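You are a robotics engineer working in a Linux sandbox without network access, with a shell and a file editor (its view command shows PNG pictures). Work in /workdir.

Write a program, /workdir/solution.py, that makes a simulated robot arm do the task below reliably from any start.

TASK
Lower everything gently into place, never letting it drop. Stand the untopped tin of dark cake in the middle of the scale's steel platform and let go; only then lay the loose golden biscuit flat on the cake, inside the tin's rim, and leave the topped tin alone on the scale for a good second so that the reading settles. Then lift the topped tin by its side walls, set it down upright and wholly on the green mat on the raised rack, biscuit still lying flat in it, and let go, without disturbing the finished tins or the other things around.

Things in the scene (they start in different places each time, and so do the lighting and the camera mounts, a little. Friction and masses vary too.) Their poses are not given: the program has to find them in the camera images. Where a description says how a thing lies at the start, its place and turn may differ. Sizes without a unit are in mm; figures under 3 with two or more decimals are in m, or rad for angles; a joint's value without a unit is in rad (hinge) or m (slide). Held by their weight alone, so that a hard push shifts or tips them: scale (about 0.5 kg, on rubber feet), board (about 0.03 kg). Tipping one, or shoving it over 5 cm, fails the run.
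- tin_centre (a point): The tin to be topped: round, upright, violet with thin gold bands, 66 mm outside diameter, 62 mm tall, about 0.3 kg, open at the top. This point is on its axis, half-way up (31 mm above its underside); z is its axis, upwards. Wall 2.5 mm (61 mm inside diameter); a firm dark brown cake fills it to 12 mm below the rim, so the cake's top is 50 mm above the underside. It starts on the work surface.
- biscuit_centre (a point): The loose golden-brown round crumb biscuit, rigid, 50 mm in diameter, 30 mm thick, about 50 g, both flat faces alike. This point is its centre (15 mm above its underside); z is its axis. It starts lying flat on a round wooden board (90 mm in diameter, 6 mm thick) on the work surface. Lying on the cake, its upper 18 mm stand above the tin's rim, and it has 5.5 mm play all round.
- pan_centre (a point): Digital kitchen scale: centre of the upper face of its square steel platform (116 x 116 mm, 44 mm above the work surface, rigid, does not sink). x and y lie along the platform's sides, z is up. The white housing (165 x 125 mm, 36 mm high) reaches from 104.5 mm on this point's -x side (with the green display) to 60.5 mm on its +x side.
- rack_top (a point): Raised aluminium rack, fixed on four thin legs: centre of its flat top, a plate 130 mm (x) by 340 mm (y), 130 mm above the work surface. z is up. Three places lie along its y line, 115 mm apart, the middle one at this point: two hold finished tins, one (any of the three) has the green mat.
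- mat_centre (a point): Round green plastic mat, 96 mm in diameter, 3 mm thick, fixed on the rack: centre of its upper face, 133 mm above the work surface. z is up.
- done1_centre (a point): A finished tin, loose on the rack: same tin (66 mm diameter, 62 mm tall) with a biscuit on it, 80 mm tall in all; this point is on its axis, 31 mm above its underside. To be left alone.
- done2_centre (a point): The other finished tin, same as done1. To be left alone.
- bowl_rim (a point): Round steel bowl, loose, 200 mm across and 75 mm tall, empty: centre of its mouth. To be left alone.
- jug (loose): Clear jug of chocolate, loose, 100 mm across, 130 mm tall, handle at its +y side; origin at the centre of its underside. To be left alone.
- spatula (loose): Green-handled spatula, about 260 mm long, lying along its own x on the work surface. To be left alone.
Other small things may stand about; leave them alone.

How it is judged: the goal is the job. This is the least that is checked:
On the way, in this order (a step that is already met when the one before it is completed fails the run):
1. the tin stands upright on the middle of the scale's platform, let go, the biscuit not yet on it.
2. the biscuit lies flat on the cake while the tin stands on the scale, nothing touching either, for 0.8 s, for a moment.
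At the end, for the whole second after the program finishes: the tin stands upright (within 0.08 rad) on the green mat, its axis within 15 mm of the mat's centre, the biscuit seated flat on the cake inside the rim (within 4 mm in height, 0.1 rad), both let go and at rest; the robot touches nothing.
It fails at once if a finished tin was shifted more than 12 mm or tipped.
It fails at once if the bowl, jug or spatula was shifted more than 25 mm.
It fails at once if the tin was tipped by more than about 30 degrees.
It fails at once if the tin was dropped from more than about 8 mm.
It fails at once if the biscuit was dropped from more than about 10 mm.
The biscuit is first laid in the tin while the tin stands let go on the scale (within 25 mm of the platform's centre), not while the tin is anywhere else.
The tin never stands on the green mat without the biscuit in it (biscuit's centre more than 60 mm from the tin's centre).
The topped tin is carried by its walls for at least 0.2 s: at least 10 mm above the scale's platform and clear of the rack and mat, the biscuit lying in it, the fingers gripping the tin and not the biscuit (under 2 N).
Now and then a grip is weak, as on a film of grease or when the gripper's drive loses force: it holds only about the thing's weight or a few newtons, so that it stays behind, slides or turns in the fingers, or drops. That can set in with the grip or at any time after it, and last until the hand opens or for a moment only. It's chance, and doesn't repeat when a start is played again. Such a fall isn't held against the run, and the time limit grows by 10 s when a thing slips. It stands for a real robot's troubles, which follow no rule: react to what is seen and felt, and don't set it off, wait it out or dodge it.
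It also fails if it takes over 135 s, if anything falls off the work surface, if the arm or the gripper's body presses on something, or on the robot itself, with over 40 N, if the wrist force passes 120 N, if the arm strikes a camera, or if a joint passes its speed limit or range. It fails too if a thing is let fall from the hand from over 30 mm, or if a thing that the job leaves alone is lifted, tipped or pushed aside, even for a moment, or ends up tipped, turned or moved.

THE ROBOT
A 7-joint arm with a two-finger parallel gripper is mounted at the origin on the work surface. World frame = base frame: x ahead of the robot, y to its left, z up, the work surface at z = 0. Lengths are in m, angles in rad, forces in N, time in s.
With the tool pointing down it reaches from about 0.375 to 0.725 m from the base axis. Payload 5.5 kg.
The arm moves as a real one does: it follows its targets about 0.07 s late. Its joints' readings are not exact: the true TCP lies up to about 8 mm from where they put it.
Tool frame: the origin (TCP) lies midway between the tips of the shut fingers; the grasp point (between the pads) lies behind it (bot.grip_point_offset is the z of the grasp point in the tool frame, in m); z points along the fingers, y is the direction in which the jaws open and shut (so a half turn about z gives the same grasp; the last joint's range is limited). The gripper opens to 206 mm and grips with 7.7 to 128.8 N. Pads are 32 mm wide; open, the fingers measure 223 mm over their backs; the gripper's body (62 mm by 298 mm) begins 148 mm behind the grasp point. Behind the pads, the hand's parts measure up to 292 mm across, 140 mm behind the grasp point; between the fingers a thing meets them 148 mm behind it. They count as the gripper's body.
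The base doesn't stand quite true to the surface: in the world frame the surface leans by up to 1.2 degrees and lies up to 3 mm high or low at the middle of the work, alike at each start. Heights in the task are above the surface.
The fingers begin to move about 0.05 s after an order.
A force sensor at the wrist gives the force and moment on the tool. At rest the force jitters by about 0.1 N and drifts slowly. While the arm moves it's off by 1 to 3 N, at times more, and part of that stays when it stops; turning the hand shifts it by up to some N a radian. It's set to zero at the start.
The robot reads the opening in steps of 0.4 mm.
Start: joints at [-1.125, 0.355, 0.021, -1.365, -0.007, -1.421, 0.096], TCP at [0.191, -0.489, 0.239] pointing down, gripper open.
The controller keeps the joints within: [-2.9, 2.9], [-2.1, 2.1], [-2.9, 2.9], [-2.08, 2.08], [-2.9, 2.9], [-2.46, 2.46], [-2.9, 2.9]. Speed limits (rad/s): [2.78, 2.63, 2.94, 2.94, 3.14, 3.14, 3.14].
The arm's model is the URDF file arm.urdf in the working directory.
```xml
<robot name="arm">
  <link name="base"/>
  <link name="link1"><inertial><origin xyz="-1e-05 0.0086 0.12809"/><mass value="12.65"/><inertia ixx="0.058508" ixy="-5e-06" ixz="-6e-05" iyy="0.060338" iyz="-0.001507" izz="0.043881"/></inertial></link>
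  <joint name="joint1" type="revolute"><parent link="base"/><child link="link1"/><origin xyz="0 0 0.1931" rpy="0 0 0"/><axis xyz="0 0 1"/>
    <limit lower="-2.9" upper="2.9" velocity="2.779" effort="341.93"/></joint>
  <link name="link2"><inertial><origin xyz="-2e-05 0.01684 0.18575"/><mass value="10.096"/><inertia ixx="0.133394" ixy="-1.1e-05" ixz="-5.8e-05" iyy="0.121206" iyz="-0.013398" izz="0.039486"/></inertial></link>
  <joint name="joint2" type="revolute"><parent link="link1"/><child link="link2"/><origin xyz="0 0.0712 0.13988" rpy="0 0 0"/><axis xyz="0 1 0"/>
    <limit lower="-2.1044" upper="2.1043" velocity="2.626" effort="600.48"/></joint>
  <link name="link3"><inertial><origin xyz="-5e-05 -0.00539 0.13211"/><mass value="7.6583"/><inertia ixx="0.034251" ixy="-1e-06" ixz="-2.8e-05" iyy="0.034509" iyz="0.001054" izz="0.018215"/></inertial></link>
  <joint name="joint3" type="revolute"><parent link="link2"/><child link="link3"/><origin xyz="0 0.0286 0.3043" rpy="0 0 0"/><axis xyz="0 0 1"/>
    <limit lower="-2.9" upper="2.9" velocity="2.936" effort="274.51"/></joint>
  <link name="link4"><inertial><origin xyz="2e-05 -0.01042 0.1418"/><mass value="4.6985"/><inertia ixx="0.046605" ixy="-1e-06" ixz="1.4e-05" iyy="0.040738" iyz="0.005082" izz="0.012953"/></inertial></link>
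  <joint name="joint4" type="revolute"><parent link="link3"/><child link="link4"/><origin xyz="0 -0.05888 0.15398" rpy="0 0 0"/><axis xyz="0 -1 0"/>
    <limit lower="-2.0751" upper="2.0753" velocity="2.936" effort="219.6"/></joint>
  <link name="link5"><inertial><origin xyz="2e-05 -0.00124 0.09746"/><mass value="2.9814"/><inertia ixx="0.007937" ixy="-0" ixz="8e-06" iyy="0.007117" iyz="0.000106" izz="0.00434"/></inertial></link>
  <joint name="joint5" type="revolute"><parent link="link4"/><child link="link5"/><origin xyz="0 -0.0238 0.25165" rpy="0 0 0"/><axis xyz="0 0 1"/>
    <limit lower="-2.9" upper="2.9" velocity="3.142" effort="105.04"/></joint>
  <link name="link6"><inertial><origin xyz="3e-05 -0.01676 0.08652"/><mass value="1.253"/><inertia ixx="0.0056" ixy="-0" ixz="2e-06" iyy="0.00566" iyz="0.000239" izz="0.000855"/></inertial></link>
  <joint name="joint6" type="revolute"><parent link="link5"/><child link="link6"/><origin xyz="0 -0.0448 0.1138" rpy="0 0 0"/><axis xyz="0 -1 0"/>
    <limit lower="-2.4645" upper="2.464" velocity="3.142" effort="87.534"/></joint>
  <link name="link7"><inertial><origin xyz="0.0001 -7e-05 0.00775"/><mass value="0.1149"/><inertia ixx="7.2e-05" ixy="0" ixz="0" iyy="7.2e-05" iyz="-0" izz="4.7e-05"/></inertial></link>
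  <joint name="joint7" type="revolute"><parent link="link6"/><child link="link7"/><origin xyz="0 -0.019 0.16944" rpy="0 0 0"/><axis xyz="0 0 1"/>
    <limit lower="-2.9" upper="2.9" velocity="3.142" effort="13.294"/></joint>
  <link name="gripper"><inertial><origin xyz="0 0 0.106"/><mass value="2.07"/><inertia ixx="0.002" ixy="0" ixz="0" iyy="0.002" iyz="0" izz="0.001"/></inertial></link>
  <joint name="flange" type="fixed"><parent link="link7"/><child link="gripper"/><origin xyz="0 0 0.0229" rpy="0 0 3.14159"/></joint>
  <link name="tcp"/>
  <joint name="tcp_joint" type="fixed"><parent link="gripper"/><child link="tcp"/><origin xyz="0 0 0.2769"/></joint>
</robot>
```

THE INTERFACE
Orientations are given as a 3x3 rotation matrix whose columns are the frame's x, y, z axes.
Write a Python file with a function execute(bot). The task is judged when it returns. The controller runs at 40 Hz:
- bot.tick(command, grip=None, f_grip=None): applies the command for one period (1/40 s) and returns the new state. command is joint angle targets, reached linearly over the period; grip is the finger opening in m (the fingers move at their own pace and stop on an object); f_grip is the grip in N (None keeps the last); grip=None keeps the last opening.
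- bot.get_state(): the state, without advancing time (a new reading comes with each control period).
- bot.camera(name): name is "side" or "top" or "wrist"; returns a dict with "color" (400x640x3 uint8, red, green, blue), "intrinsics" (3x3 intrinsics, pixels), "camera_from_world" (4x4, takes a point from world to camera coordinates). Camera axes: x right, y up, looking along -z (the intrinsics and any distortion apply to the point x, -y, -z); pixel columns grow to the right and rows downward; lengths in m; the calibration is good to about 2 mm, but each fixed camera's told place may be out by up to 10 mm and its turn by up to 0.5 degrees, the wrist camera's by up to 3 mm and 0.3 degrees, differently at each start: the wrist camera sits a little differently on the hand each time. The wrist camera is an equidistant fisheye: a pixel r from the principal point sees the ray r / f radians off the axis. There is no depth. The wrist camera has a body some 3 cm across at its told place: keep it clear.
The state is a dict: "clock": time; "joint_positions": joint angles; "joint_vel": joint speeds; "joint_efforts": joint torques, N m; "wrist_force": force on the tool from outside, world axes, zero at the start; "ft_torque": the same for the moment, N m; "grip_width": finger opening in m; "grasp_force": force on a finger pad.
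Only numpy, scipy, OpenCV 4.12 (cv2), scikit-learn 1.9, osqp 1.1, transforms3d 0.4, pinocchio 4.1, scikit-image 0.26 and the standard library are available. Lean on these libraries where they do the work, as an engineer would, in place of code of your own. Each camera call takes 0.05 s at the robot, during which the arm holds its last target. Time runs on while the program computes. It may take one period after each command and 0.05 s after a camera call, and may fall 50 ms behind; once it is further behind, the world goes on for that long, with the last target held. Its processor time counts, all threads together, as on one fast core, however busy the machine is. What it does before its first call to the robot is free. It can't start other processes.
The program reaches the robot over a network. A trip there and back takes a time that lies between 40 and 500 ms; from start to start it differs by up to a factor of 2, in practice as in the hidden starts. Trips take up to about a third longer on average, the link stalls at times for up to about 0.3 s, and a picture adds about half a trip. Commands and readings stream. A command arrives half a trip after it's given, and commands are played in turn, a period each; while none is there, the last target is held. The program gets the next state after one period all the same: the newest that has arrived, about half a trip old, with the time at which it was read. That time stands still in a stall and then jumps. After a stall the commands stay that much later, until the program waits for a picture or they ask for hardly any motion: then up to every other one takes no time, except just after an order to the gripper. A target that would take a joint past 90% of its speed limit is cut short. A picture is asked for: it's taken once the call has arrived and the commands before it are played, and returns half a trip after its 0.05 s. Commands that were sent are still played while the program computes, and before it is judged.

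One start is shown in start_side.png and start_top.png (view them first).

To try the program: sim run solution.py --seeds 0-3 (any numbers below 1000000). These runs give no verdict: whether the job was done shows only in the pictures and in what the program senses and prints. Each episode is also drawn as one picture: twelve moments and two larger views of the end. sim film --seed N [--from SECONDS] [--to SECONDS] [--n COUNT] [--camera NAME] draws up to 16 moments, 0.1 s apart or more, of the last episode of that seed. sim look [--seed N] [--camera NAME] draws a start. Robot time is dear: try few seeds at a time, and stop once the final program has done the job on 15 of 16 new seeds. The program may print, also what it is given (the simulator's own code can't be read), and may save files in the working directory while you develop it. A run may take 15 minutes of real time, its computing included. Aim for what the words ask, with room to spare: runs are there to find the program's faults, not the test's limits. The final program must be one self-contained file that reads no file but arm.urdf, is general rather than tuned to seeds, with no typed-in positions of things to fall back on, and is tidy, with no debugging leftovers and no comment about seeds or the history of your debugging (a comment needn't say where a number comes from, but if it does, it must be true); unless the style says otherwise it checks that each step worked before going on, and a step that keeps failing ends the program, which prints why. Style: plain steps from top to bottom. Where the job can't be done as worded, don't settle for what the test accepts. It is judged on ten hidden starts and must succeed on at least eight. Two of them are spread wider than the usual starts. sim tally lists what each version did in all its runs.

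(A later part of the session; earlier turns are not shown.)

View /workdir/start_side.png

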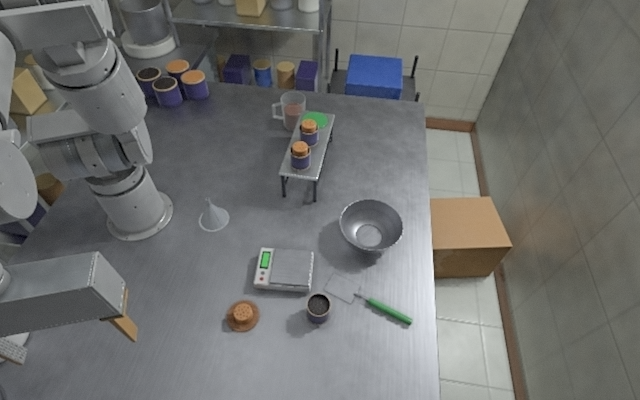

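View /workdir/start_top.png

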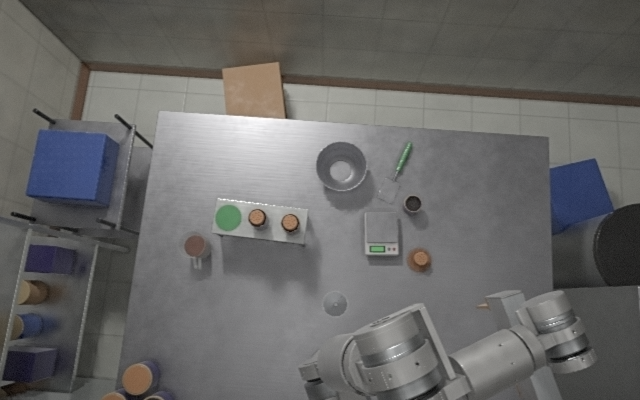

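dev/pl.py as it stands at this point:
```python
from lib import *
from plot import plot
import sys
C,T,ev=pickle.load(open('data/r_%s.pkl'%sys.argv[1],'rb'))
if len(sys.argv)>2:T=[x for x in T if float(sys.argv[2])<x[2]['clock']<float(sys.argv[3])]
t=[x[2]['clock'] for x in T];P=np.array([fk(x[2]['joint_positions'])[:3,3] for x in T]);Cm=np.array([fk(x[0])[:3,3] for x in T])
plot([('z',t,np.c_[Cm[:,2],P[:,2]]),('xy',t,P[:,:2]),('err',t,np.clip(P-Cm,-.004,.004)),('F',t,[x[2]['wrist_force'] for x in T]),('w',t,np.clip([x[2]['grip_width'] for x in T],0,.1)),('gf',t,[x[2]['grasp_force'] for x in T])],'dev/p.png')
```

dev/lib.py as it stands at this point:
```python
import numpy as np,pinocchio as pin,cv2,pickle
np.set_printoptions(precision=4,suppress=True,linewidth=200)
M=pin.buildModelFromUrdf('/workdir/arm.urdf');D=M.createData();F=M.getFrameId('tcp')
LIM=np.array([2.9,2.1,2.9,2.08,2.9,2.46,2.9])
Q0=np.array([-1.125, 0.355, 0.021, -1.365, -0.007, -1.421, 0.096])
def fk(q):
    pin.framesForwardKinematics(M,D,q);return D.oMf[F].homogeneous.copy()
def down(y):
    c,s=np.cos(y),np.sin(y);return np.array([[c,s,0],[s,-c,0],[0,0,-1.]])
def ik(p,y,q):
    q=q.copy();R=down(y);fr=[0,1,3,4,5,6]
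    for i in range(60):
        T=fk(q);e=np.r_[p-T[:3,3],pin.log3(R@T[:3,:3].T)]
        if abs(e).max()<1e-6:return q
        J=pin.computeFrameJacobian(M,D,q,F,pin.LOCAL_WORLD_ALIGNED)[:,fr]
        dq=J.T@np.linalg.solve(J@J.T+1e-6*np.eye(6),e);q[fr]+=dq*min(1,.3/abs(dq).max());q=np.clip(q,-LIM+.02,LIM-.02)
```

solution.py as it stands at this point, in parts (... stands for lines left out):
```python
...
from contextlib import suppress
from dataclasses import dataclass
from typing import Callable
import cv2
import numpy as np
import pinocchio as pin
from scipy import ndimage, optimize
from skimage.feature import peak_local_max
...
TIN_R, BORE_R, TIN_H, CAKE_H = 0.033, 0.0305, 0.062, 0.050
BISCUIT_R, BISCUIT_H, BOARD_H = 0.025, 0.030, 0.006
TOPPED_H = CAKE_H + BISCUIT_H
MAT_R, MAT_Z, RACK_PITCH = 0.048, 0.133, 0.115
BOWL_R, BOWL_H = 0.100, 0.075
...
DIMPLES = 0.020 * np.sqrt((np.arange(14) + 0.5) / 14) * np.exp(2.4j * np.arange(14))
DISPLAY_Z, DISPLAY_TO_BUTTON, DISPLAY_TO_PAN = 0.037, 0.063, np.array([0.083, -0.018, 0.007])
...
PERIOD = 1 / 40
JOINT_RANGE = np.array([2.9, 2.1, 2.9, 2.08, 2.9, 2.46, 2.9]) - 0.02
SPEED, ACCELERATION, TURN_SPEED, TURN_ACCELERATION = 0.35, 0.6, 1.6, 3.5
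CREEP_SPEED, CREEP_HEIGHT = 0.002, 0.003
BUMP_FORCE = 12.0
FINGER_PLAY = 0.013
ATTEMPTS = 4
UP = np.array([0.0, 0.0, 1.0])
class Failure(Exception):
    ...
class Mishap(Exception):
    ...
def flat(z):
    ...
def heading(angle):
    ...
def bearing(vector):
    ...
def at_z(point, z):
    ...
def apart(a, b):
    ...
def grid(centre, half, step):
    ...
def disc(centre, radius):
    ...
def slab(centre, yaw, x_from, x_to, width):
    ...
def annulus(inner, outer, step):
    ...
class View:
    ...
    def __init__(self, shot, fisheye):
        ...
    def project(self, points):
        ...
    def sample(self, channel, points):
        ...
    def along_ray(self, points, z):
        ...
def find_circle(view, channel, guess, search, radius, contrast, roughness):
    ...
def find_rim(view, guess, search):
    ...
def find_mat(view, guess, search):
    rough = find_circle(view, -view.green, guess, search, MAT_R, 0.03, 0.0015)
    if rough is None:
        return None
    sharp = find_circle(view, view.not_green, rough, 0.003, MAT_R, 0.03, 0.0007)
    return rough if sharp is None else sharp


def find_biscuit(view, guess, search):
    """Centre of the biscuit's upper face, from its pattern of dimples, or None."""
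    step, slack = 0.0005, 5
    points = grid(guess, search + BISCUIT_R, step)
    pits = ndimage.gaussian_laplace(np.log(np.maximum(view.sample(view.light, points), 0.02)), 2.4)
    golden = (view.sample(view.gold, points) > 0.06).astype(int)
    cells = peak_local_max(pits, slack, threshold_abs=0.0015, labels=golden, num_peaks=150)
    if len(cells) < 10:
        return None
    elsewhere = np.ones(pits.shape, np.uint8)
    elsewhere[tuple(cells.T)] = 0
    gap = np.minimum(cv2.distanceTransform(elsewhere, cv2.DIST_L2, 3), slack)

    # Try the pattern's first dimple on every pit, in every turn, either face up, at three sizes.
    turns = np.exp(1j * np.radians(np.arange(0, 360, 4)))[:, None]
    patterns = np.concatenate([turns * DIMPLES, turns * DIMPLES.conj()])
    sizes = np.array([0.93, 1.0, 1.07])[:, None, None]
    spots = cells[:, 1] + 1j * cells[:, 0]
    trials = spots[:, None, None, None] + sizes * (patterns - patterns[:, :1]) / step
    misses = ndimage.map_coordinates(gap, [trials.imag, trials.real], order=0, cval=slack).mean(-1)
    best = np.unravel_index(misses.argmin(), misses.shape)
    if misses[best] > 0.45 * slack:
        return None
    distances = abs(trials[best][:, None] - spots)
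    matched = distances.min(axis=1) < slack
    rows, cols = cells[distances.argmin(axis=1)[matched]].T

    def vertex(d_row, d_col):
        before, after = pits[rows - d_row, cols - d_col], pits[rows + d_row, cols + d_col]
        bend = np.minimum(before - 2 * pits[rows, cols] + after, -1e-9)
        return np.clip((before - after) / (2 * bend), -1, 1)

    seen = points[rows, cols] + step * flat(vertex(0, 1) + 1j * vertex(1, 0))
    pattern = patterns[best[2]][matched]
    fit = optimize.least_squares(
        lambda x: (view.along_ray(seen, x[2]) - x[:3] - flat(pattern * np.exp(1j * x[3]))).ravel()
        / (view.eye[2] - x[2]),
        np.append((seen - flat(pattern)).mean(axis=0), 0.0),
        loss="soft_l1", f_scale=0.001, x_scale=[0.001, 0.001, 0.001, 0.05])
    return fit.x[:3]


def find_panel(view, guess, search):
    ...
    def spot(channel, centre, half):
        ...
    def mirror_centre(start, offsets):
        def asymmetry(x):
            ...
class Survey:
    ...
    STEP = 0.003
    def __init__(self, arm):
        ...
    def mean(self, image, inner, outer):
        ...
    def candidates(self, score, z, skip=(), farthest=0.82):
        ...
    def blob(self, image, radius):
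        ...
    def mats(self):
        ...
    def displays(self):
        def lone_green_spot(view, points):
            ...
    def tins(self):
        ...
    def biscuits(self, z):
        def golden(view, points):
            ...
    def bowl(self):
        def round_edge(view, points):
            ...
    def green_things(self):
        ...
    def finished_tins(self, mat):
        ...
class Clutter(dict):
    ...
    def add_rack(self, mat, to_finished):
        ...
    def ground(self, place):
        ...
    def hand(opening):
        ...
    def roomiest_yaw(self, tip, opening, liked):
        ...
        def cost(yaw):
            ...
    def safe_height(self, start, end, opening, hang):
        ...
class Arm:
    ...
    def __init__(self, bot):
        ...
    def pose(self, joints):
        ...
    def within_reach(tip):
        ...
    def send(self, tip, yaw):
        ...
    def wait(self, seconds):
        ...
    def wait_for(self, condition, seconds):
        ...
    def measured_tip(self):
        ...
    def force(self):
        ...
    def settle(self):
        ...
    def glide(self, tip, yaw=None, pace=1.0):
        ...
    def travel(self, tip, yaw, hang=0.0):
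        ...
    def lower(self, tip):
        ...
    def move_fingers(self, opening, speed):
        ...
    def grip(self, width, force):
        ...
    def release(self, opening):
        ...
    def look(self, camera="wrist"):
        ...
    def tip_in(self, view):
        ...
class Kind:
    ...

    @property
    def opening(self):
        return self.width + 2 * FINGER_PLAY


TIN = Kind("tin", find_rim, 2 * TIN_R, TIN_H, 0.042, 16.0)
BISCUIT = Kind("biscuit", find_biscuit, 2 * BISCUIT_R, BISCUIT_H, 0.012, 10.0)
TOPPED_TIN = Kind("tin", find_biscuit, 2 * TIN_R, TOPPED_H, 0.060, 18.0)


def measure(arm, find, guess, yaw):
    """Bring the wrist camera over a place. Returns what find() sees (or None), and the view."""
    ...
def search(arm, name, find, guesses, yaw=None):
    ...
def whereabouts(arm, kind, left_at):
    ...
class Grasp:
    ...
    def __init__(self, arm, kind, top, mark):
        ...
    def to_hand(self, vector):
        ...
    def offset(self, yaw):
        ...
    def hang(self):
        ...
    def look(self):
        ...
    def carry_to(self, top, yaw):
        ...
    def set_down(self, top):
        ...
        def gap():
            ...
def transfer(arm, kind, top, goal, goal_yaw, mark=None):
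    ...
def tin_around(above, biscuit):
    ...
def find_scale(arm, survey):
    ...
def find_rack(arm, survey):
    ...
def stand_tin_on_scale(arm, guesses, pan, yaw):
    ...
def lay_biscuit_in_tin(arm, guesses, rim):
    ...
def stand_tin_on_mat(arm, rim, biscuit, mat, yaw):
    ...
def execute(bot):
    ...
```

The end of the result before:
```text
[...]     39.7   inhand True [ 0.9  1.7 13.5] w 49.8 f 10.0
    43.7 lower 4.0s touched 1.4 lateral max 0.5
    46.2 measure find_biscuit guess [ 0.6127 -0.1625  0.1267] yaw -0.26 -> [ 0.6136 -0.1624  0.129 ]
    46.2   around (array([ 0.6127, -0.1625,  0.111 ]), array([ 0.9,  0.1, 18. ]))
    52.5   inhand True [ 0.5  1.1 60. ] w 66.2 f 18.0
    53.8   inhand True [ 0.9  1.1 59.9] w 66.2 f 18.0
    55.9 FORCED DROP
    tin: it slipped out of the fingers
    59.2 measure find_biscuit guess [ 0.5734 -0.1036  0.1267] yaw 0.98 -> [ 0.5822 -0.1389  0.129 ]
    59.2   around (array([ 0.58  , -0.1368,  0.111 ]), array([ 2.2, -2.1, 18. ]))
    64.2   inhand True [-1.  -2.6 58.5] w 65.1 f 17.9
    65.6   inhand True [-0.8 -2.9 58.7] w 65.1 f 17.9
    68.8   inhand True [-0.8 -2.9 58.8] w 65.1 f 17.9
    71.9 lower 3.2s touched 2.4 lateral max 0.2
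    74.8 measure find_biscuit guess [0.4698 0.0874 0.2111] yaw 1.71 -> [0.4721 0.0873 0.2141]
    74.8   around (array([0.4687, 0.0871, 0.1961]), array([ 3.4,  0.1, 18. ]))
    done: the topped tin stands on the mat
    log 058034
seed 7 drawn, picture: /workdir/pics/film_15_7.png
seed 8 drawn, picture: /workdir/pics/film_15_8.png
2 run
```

```bash
cd /workdir; python dev/pl.py 064409 33 40; python - <<'E'
import pickle,cv2,numpy as np
rows=[]
for n,t0 in(('064409',77),('035873',50)):
    C,T,ev=pickle.load(open('data/r_%s.pkl'%n,'rb'))
    rows+=[c['color'][...,::-1] for t,k,c in C if t>t0 and k!='side'][:6]
cv2.imwrite('dev/m.png',np.vstack([np.hstack(rows[i:i+3]) for i in range(0,12,3)]))
E
```

View /workdir/dev/m.png

View /workdir/dev/p.png

View /workdir/pics/film_13_5.png

```text
Traceback (most recent call last):
  File "/workdir/dev/pl.py", line 7, in <module>
    plot([('z',t,np.c_[Cm[:,2],P[:,2]]),('xy',t,P[:,:2]),('err',t,np.clip(P-Cm,-.004,.004)),('F',t,[x[2]['wrist_force'] for x in T]),('w',t,np.clip([x[2]['grip_width'] for x in T],0,.1)),('gf',t,[x[2]['grasp_force'] for x in T])],'dev/p.png')
    ~~~~^^^^^^^^^^^^^^^^^^^^^^^^^^^^^^^^^^^^^^^^^^^^^^^^^^^^^^^^^^^^^^^^^^^^^^^^^^^^^^^^^^^^^^^^^^^^^^^^^^^^^^^^^^^^^^^^^^^^^^^^^^^^^^^^^^^^^^^^^^^^^^^^^^^^^^^^^^^^^^^^^^^^^^^^^^^^^^^^^^^^^^^^^^^^^^^^^^^^^^^^^^^^^^^^^^^^^^^^^^^^^^^^^^^^^^^^^^
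  File "/workdir/dev/plot.py", line 9, in plot
    y0=int((hi)/(hi-lo)*(H-20)+10);cv2.line(im,(0,y0),(W,y0),(200,200,200))
                                   ~~~~~~~~^^^^^^^^^^^^^^^^^^^^^^^^^^^^^^^^
cv2.error: OpenCV(4.12.0) :-1: error: (-5:Bad argument) in function 'line'
> Overload resolution failed:
>  - Can't parse 'pt1'. Sequence item with index 1 has a wrong type
>  - Can't parse 'pt1'. Sequence item with index 1 has a wrong type
```

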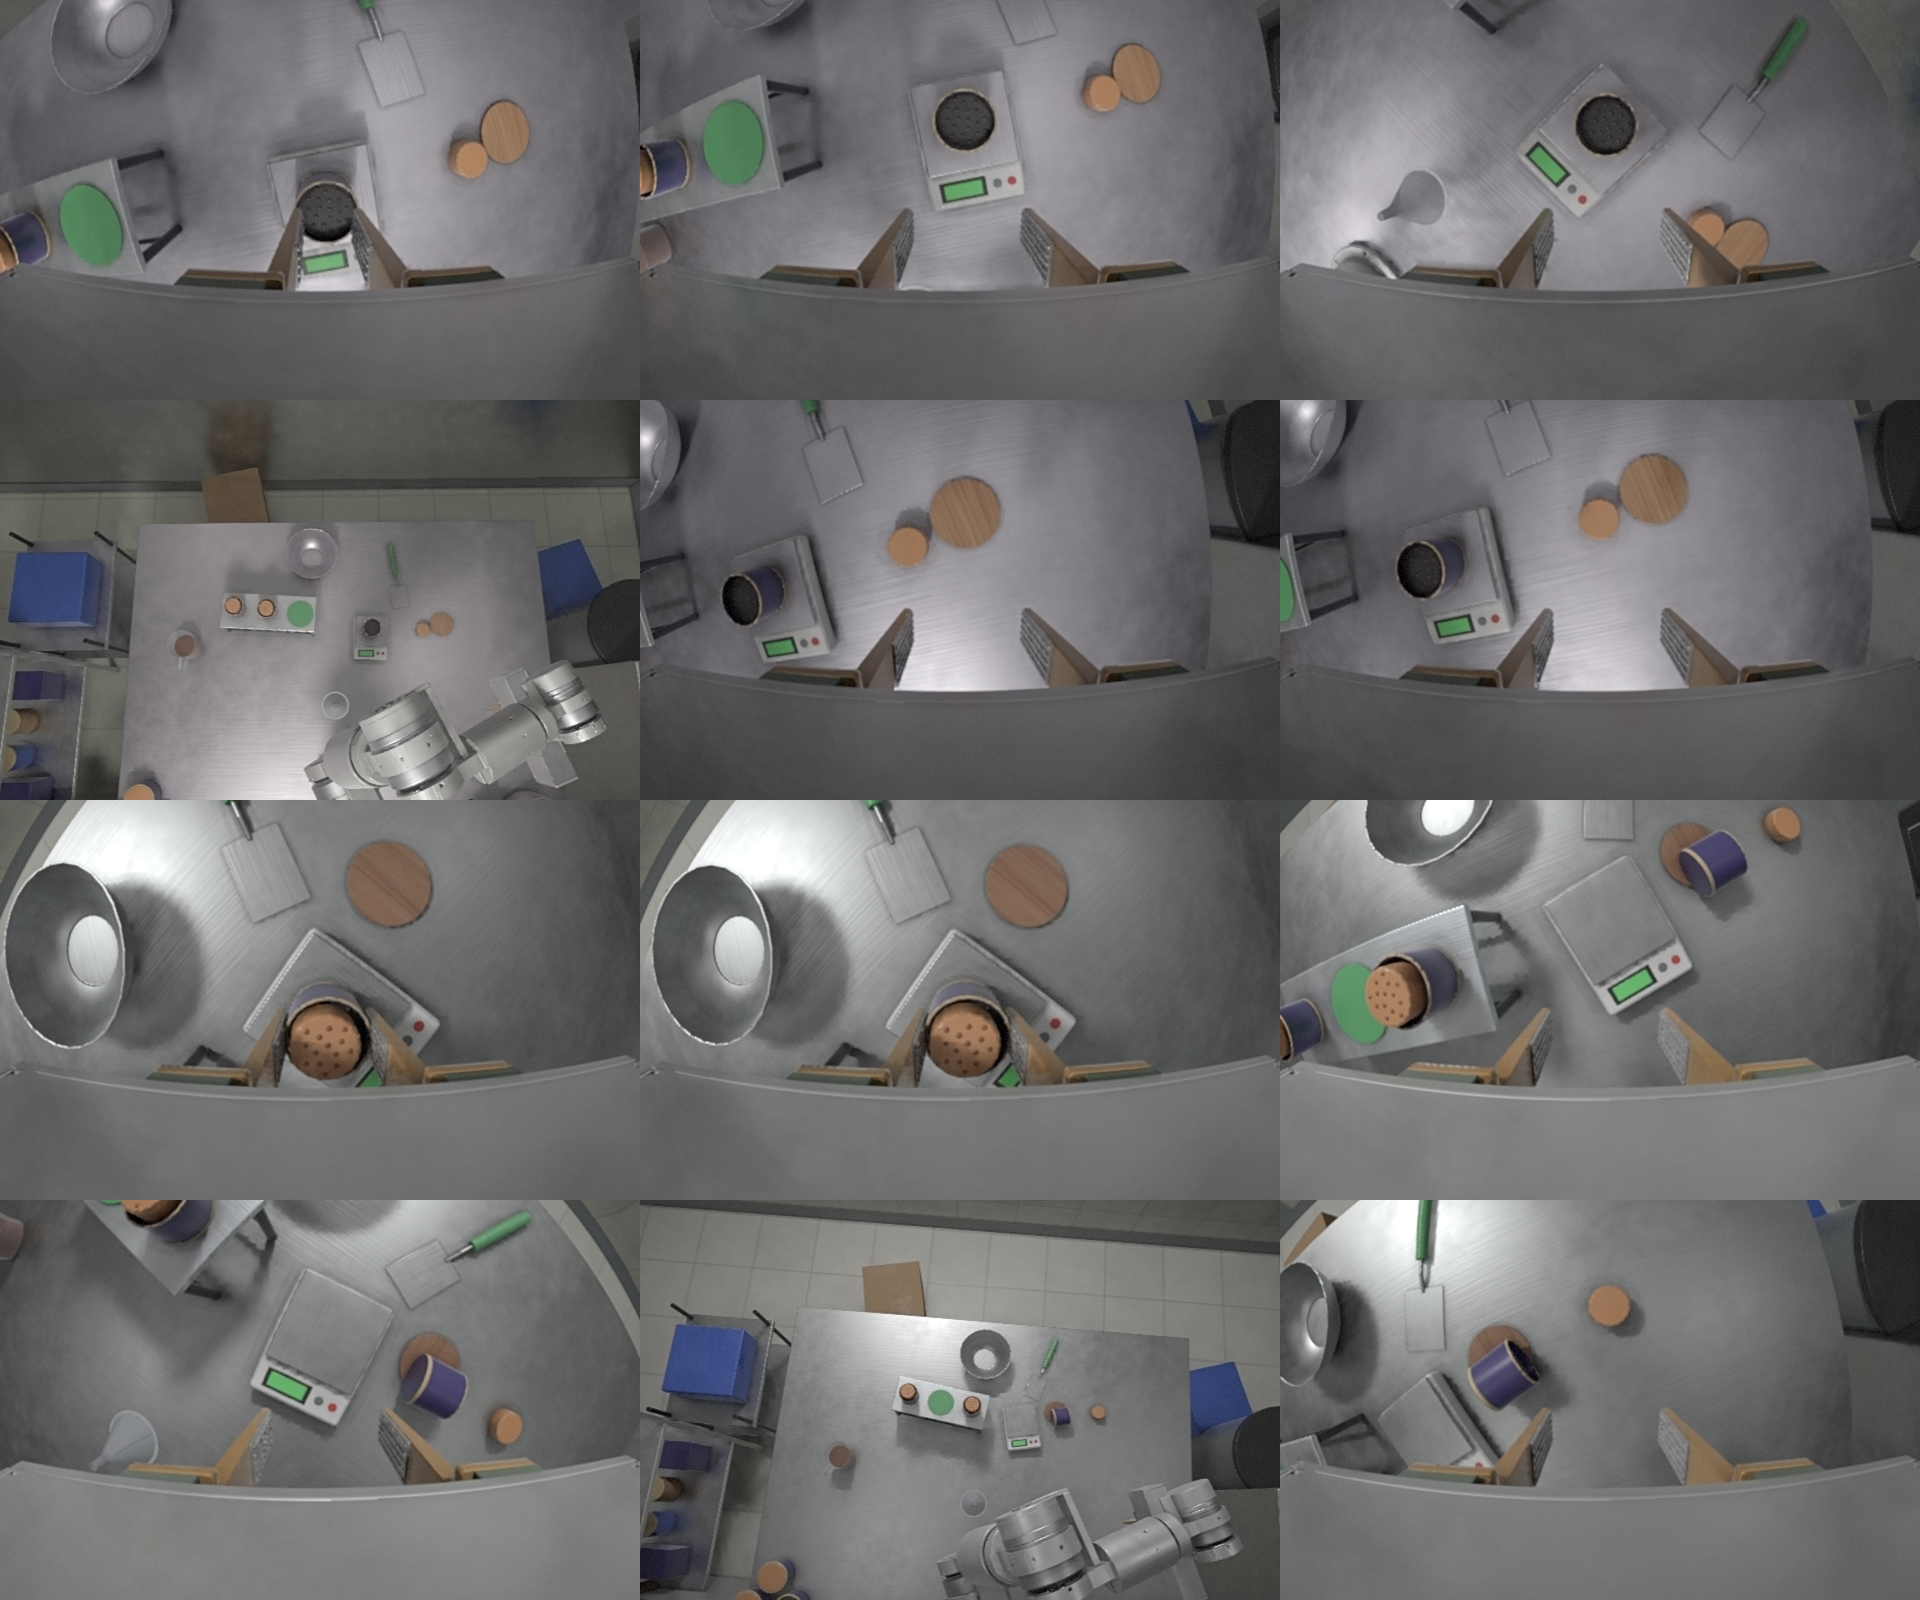

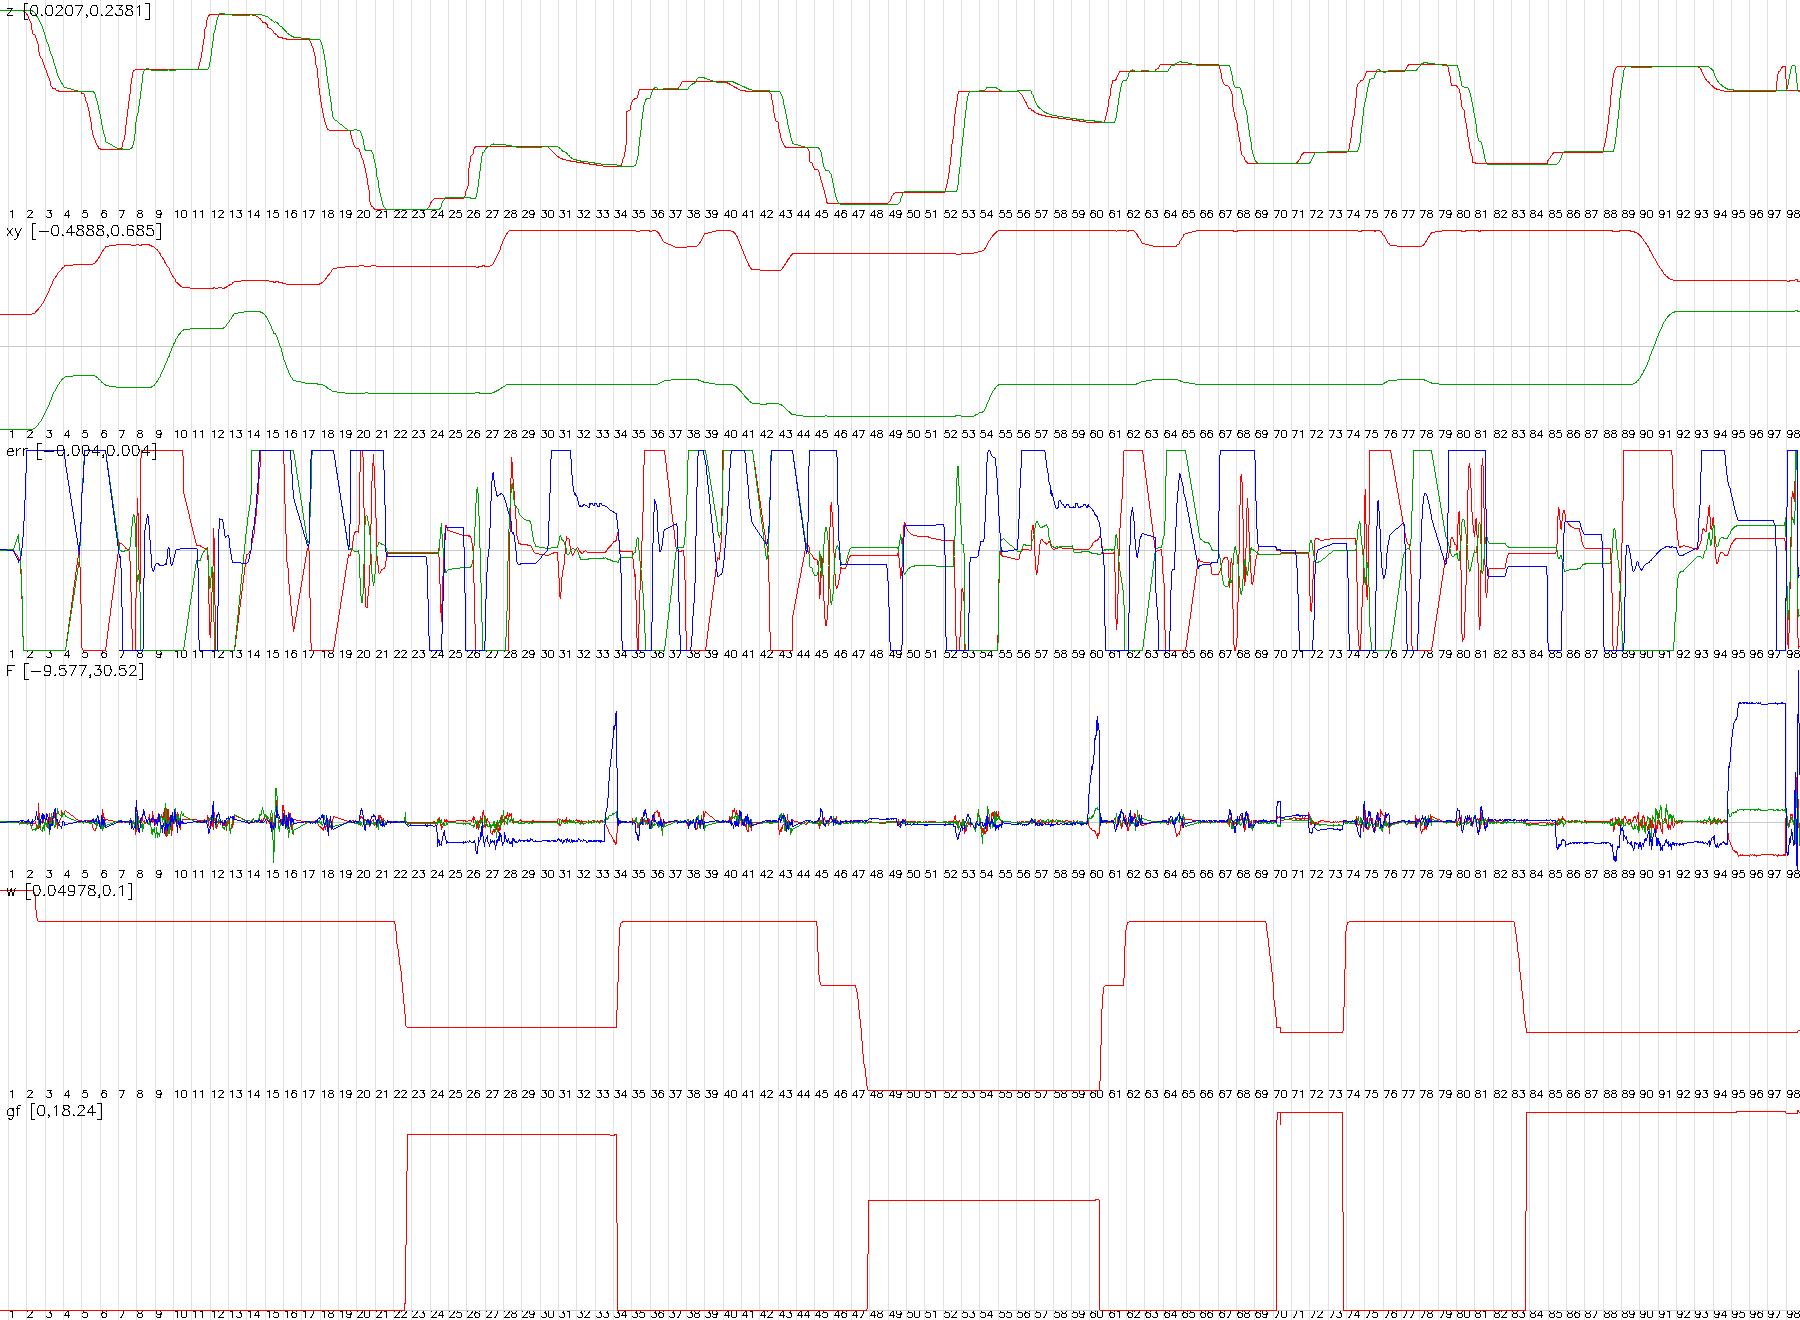

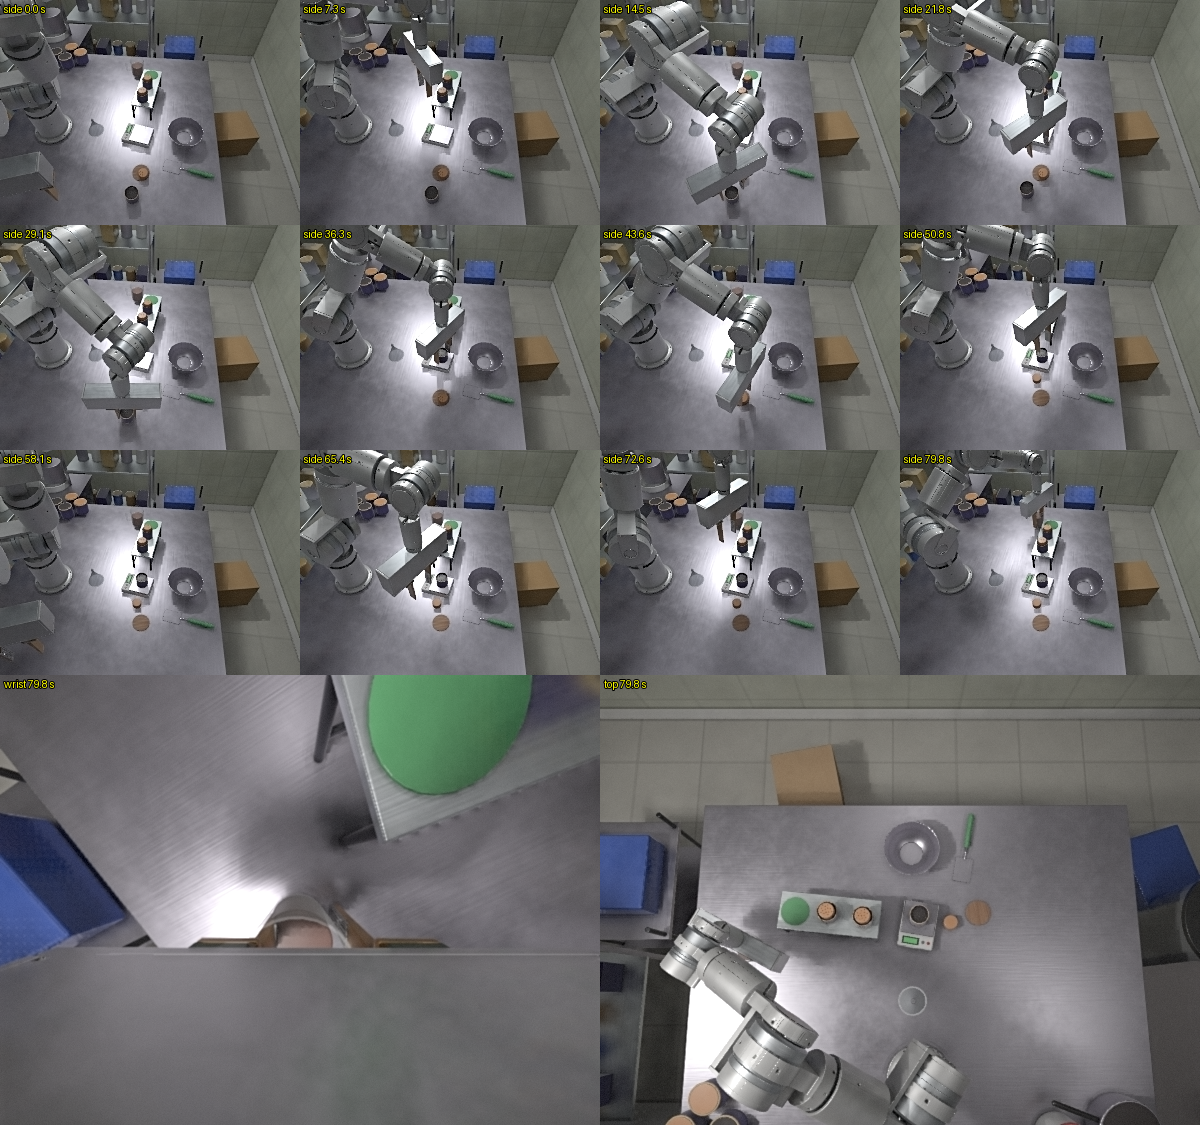

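```bash
cd /workdir; sed -i 's/y0=int((hi)\/(hi-lo)\*(H-20)+10)/y0=int(np.clip(hi\/(hi-lo)*(H-20)+10,-5,999))/' dev/plot.py
python dev/pl.py 064409 33 38; cp dev/p.png dev/p1.png; python dev/pl.py 035873 48 55; python -c "
import cv2,numpy as np
cv2.imwrite('dev/p.png',np.hstack([cv2.resize(cv2.imread(f),(950,1320),interpolation=cv2.INTER_AREA) for f in('dev/p1.png','dev/p.png')]))"
cat > dev/t5.py <<'E'
import sys;sys.path.insert(0,'.');sys.path.insert(0,'dev')
from solution import *
import pickle
from lib import fk
np.set_printoptions(precision=1,suppress=True,linewidth=200)
for n in('064409','035873','058034','011361','011362','011363'):
    C,T,ev=pickle.load(open('data/r_%s.pkl'%n,'rb'))
    for t,a in ev:
        c=[c for c in C if c[0]<=t][-1][2];v=View(c,True)
        if a[0]=='measure' and a[1]=='find_biscuit' and a[-1] is not None:d=a[-1];tag='above'
        elif a[0]=='  inhand' and a[1]:
            x=[x for x in T if x[2]['clock']<=t][-1];d=find_biscuit(v,fk(x[0])[:3,3]+a[2][2]*1e-3*UP,.015);tag='hand '
        else:continue
        if d is None:continue
        im=c['color'].astype(np.float32)/128
        R=[find_circle(v,ch,d+[.004,.003,.005],.015,BISCUIT_R,k,r) for ch,k,r in((-v.gold,.05,.0015),(-v.not_green,.05,.0007),(im[...,2].copy(),.05,.0007))]
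        print(n,t.__round__(1),tag,round(d[2],3),[None if r is None else (r-d)*1e3 for r in R])
E
python dev/t5.py
```

View /workdir/dev/p.png

```text
064409 68.0 above 0.041 [array([ -0.6,  -0.2, -13. ]), array([ -0.6,  -0.2, -11.2]), None]
064409 73.3 hand  0.04 [array([-2.3,  1.5, -8.9]), None, None]
064409 74.8 hand  0.054 [array([ -2.8,   1.8, -10.9]), array([ 4.8, -2.1,  2.1]), None]
035873 28.5 above 0.041 [array([  0.8,  -0.4, -14. ]), array([ 0.8,  0.2, -7.7]), None]
035873 32.9 hand  0.037 [array([ 1.3,  0.2, -1.1]), array([  3.3,  -1.2, -12. ]), None]
035873 34.2 hand  0.05 [array([ 4.2, -0.5, 14.8]), array([  3.4,  -1.4, -11.3]), None]
035873 36.9 hand  0.161 [array([-0.7,  0.9, -7.7]), array([  4. ,  -1.7, -10. ]), array([12.2, -9.9,  7.4])]
035873 44.4 above 0.128 [array([-0. , -0.3, -7.8]), array([ 0.5,  0.4, -1.8]), array([-1.7,  2.2, 36.8])]
035873 50.0 hand  0.127 [array([-0.1,  0.6, -4.5]), None, array([ 11.7, -10.6,  27. ])]
035873 51.2 hand  0.137 [array([ 0.2,  0.1, -3.2]), None, array([ 11.6, -10.7,  27.4])]
058034 30.3 above 0.036 [array([ -0.1,  -0.8, -13.5]), array([-0.2, -0.5, -6.2]), None]
058034 35.1 hand  0.035 [array([ 2. , -2.1,  2.7]), None, None]
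058034 36.5 hand  0.047 [array([ 5.6, -2.8, 24.2]), None, array([ 1.3, -1.5, 15.1])]
058034 39.7 hand  0.16 [array([-2.3, -0.4, -8.1]), array([  2.2,  -0.3, -17.9]), None]
058034 46.2 above 0.129 [array([-1. ,  0.3,  2. ]), array([-0.5, -0.1,  1.4]), array([-2.3,  2.2, 37.2])]
058034 52.5 hand  0.128 [array([-1.4, -0.7, -4.5]), array([ 3.5, -1. ,  0.7]), array([14.4, -2.3, 24.3])]
058034 53.8 hand  0.14 [array([-1.1, -0.7, -3.7]), array([ 3. , -0.9,  0.6]), array([14.4, -2.3, 24.5])]
058034 59.2 above 0.129 [array([-0.8, -0.6, -3.1]), array([-0.8, -0.1, -5.6]), array([-6.6,  8.1, 42.9])]
058034 64.2 hand  0.127 [array([-1.4, -1.4, -5.3]), array([ -3.1,  -4. , -14. ]), array([ 4.8, 18. , 32.1])]
058034 65.6 hand  0.139 [array([-1.5, -1.5, -5.5]), array([ -3.2,  -4.1, -13.8]), array([ 4.2, 17.8, 30.6])]
058034 68.8 hand  0.24 [array([-0.3, -1.9, -5.5]), array([ -0.4,  -3.6, -10.8]), array([-7.6, 17.1, 31. ])]
058034 74.8 above 0.214 [array([-0.6, -1.1, -1.7]), array([-0.5, -0.5, -3.2]), array([-4.9, -2.4, 38.8])]
011361 27.1 above 0.035 [array([ 0.3,  0.1, -5.7]), array([ 0.4,  0.6, -8.6]), None]
011361 30.6 hand  0.034 [array([ 5.2, -1. ,  8.5]), None, None]
011361 31.9 hand  0.048 [array([ 1.1,  0.6, -1.5]), array([10.1, -2. , 17.9]), array([ 0. ,  1.4, -1.2])]
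011361 35.4 hand  0.159 [array([-1.5,  0.3, -8.9]), array([  3.7,   1.2, -14.5]), None]
011361 42.8 above 0.128 [array([-1. ,  1.1,  0.5]), array([ 0.1,  0.8, -2.3]), array([-3. ,  1.9, 36.4])]
011361 47.6 hand  0.124 [array([ 0.8,  0.8, -0.6]), array([8.3, 1.7, 9.6]), array([15. ,  2.7, 27.2])]
011361 48.7 hand  0.136 [array([ 0.7,  1. , -0.4]), array([5.5, 1.4, 4.8]), array([15.3,  2.9, 28. ])]
011361 52.3 hand  0.313 [array([ 0.6,  9.3, 13.2]), array([0.5, 5.9, 5.6]), array([ 1.3, 14.8, 24.7])]
011361 60.5 above 0.213 [array([ 0.2, -0. , -6.6]), array([ 0.2,  0.5, -0.8]), array([-2. , -2.4, 35.8])]
011362 31.6 above 0.037 [array([ -0. ,  -1.1, -13.9]), array([  0.1,  -0.5, -12.1]), None]
011362 36.2 hand  0.032 [array([-1.8,  0.8, -6.6]), array([ -4.7,   2.1, -15. ]), None]
011362 37.8 hand  0.045 [array([-0.6, -0.1,  1.6]), array([ -5.2,   2.3, -16.3]), array([ 4.9, -2. , 18.2])]
011362 41.0 hand  0.156 [array([ -1.9,   2. , -10.6]), None, array([-1.4,  2.7, -9.8])]
011362 47.3 above 0.124 [array([-0.4, -0.5, -8.7]), array([-0.3, -0.2, -1.7]), array([ 0. ,  1. , 48.8])]
011362 53.3 hand  0.124 [array([-1.6,  1. , -6.1]), array([-1.5,  1.1, -5.4]), array([  9.1, -13.5,  25.2])]
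011362 54.8 hand  0.135 [array([-1.4,  0.9, -5.8]), array([-1.2,  1. , -5.2]), array([  9. , -13.6,  25.2])]
011362 59.6 hand  0.308 [array([-0.7,  0. , -2.4]), array([-0.5, -0.7, -3.7]), array([ 3. , 15.6, 25.2])]
011362 66.8 above 0.211 [array([-0. ,  0. , -7.4]), array([-0.4, -0.1, -0.9]), array([-0.9, -1.3, 36.9])]
011363 29.6 above 0.04 [array([-0. ,  1.4, -3.5]), array([ 0.5,  0.5, -7.8]), None]
011363 33.3 hand  0.037 [array([ 1. ,  0.3, -2.1]), array([ -1.2,   2.5, -10.7]), None]
011363 34.5 hand  0.049 [array([ 1. ,  0.4, -2.1]), array([ -1.4,   2.7, -11.9]), None]
011363 37.7 hand  0.158 [array([-1.2,  0.7, -8.6]), array([  4.3,  -0.3, -12.3]), array([ 2. , -0.7, -0.5])]
011363 45.0 above 0.127 [array([1. , 1.5, 4.2]), array([ 0.2,  0.5, -1.3]), array([-2.5,  1.6, 37.5])]
011363 49.9 hand  0.124 [array([ 0.5,  0.6, -2. ]), array([ 8.1, -2. ,  9.5]), array([14.2, -4.1, 26.4])]
011363 51.1 hand  0.137 [array([ 0.9,  0.6, -1.2]), array([ 3.2, -0.5,  1.2]), array([14.1, -4.2, 26.7])]
011363 55.2 hand  0.313 [array([0.8, 1.8, 0.8]), array([ 0.5,  1.6, -1.9]), array([-0.6, 15. , 27.3])]
011363 62.5 above 0.213 [array([ 0.4,  0.4, 12.4]), array([ 0.7,  0.3, -1.5]), array([-0.1, -2.8, 36. ])]
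```

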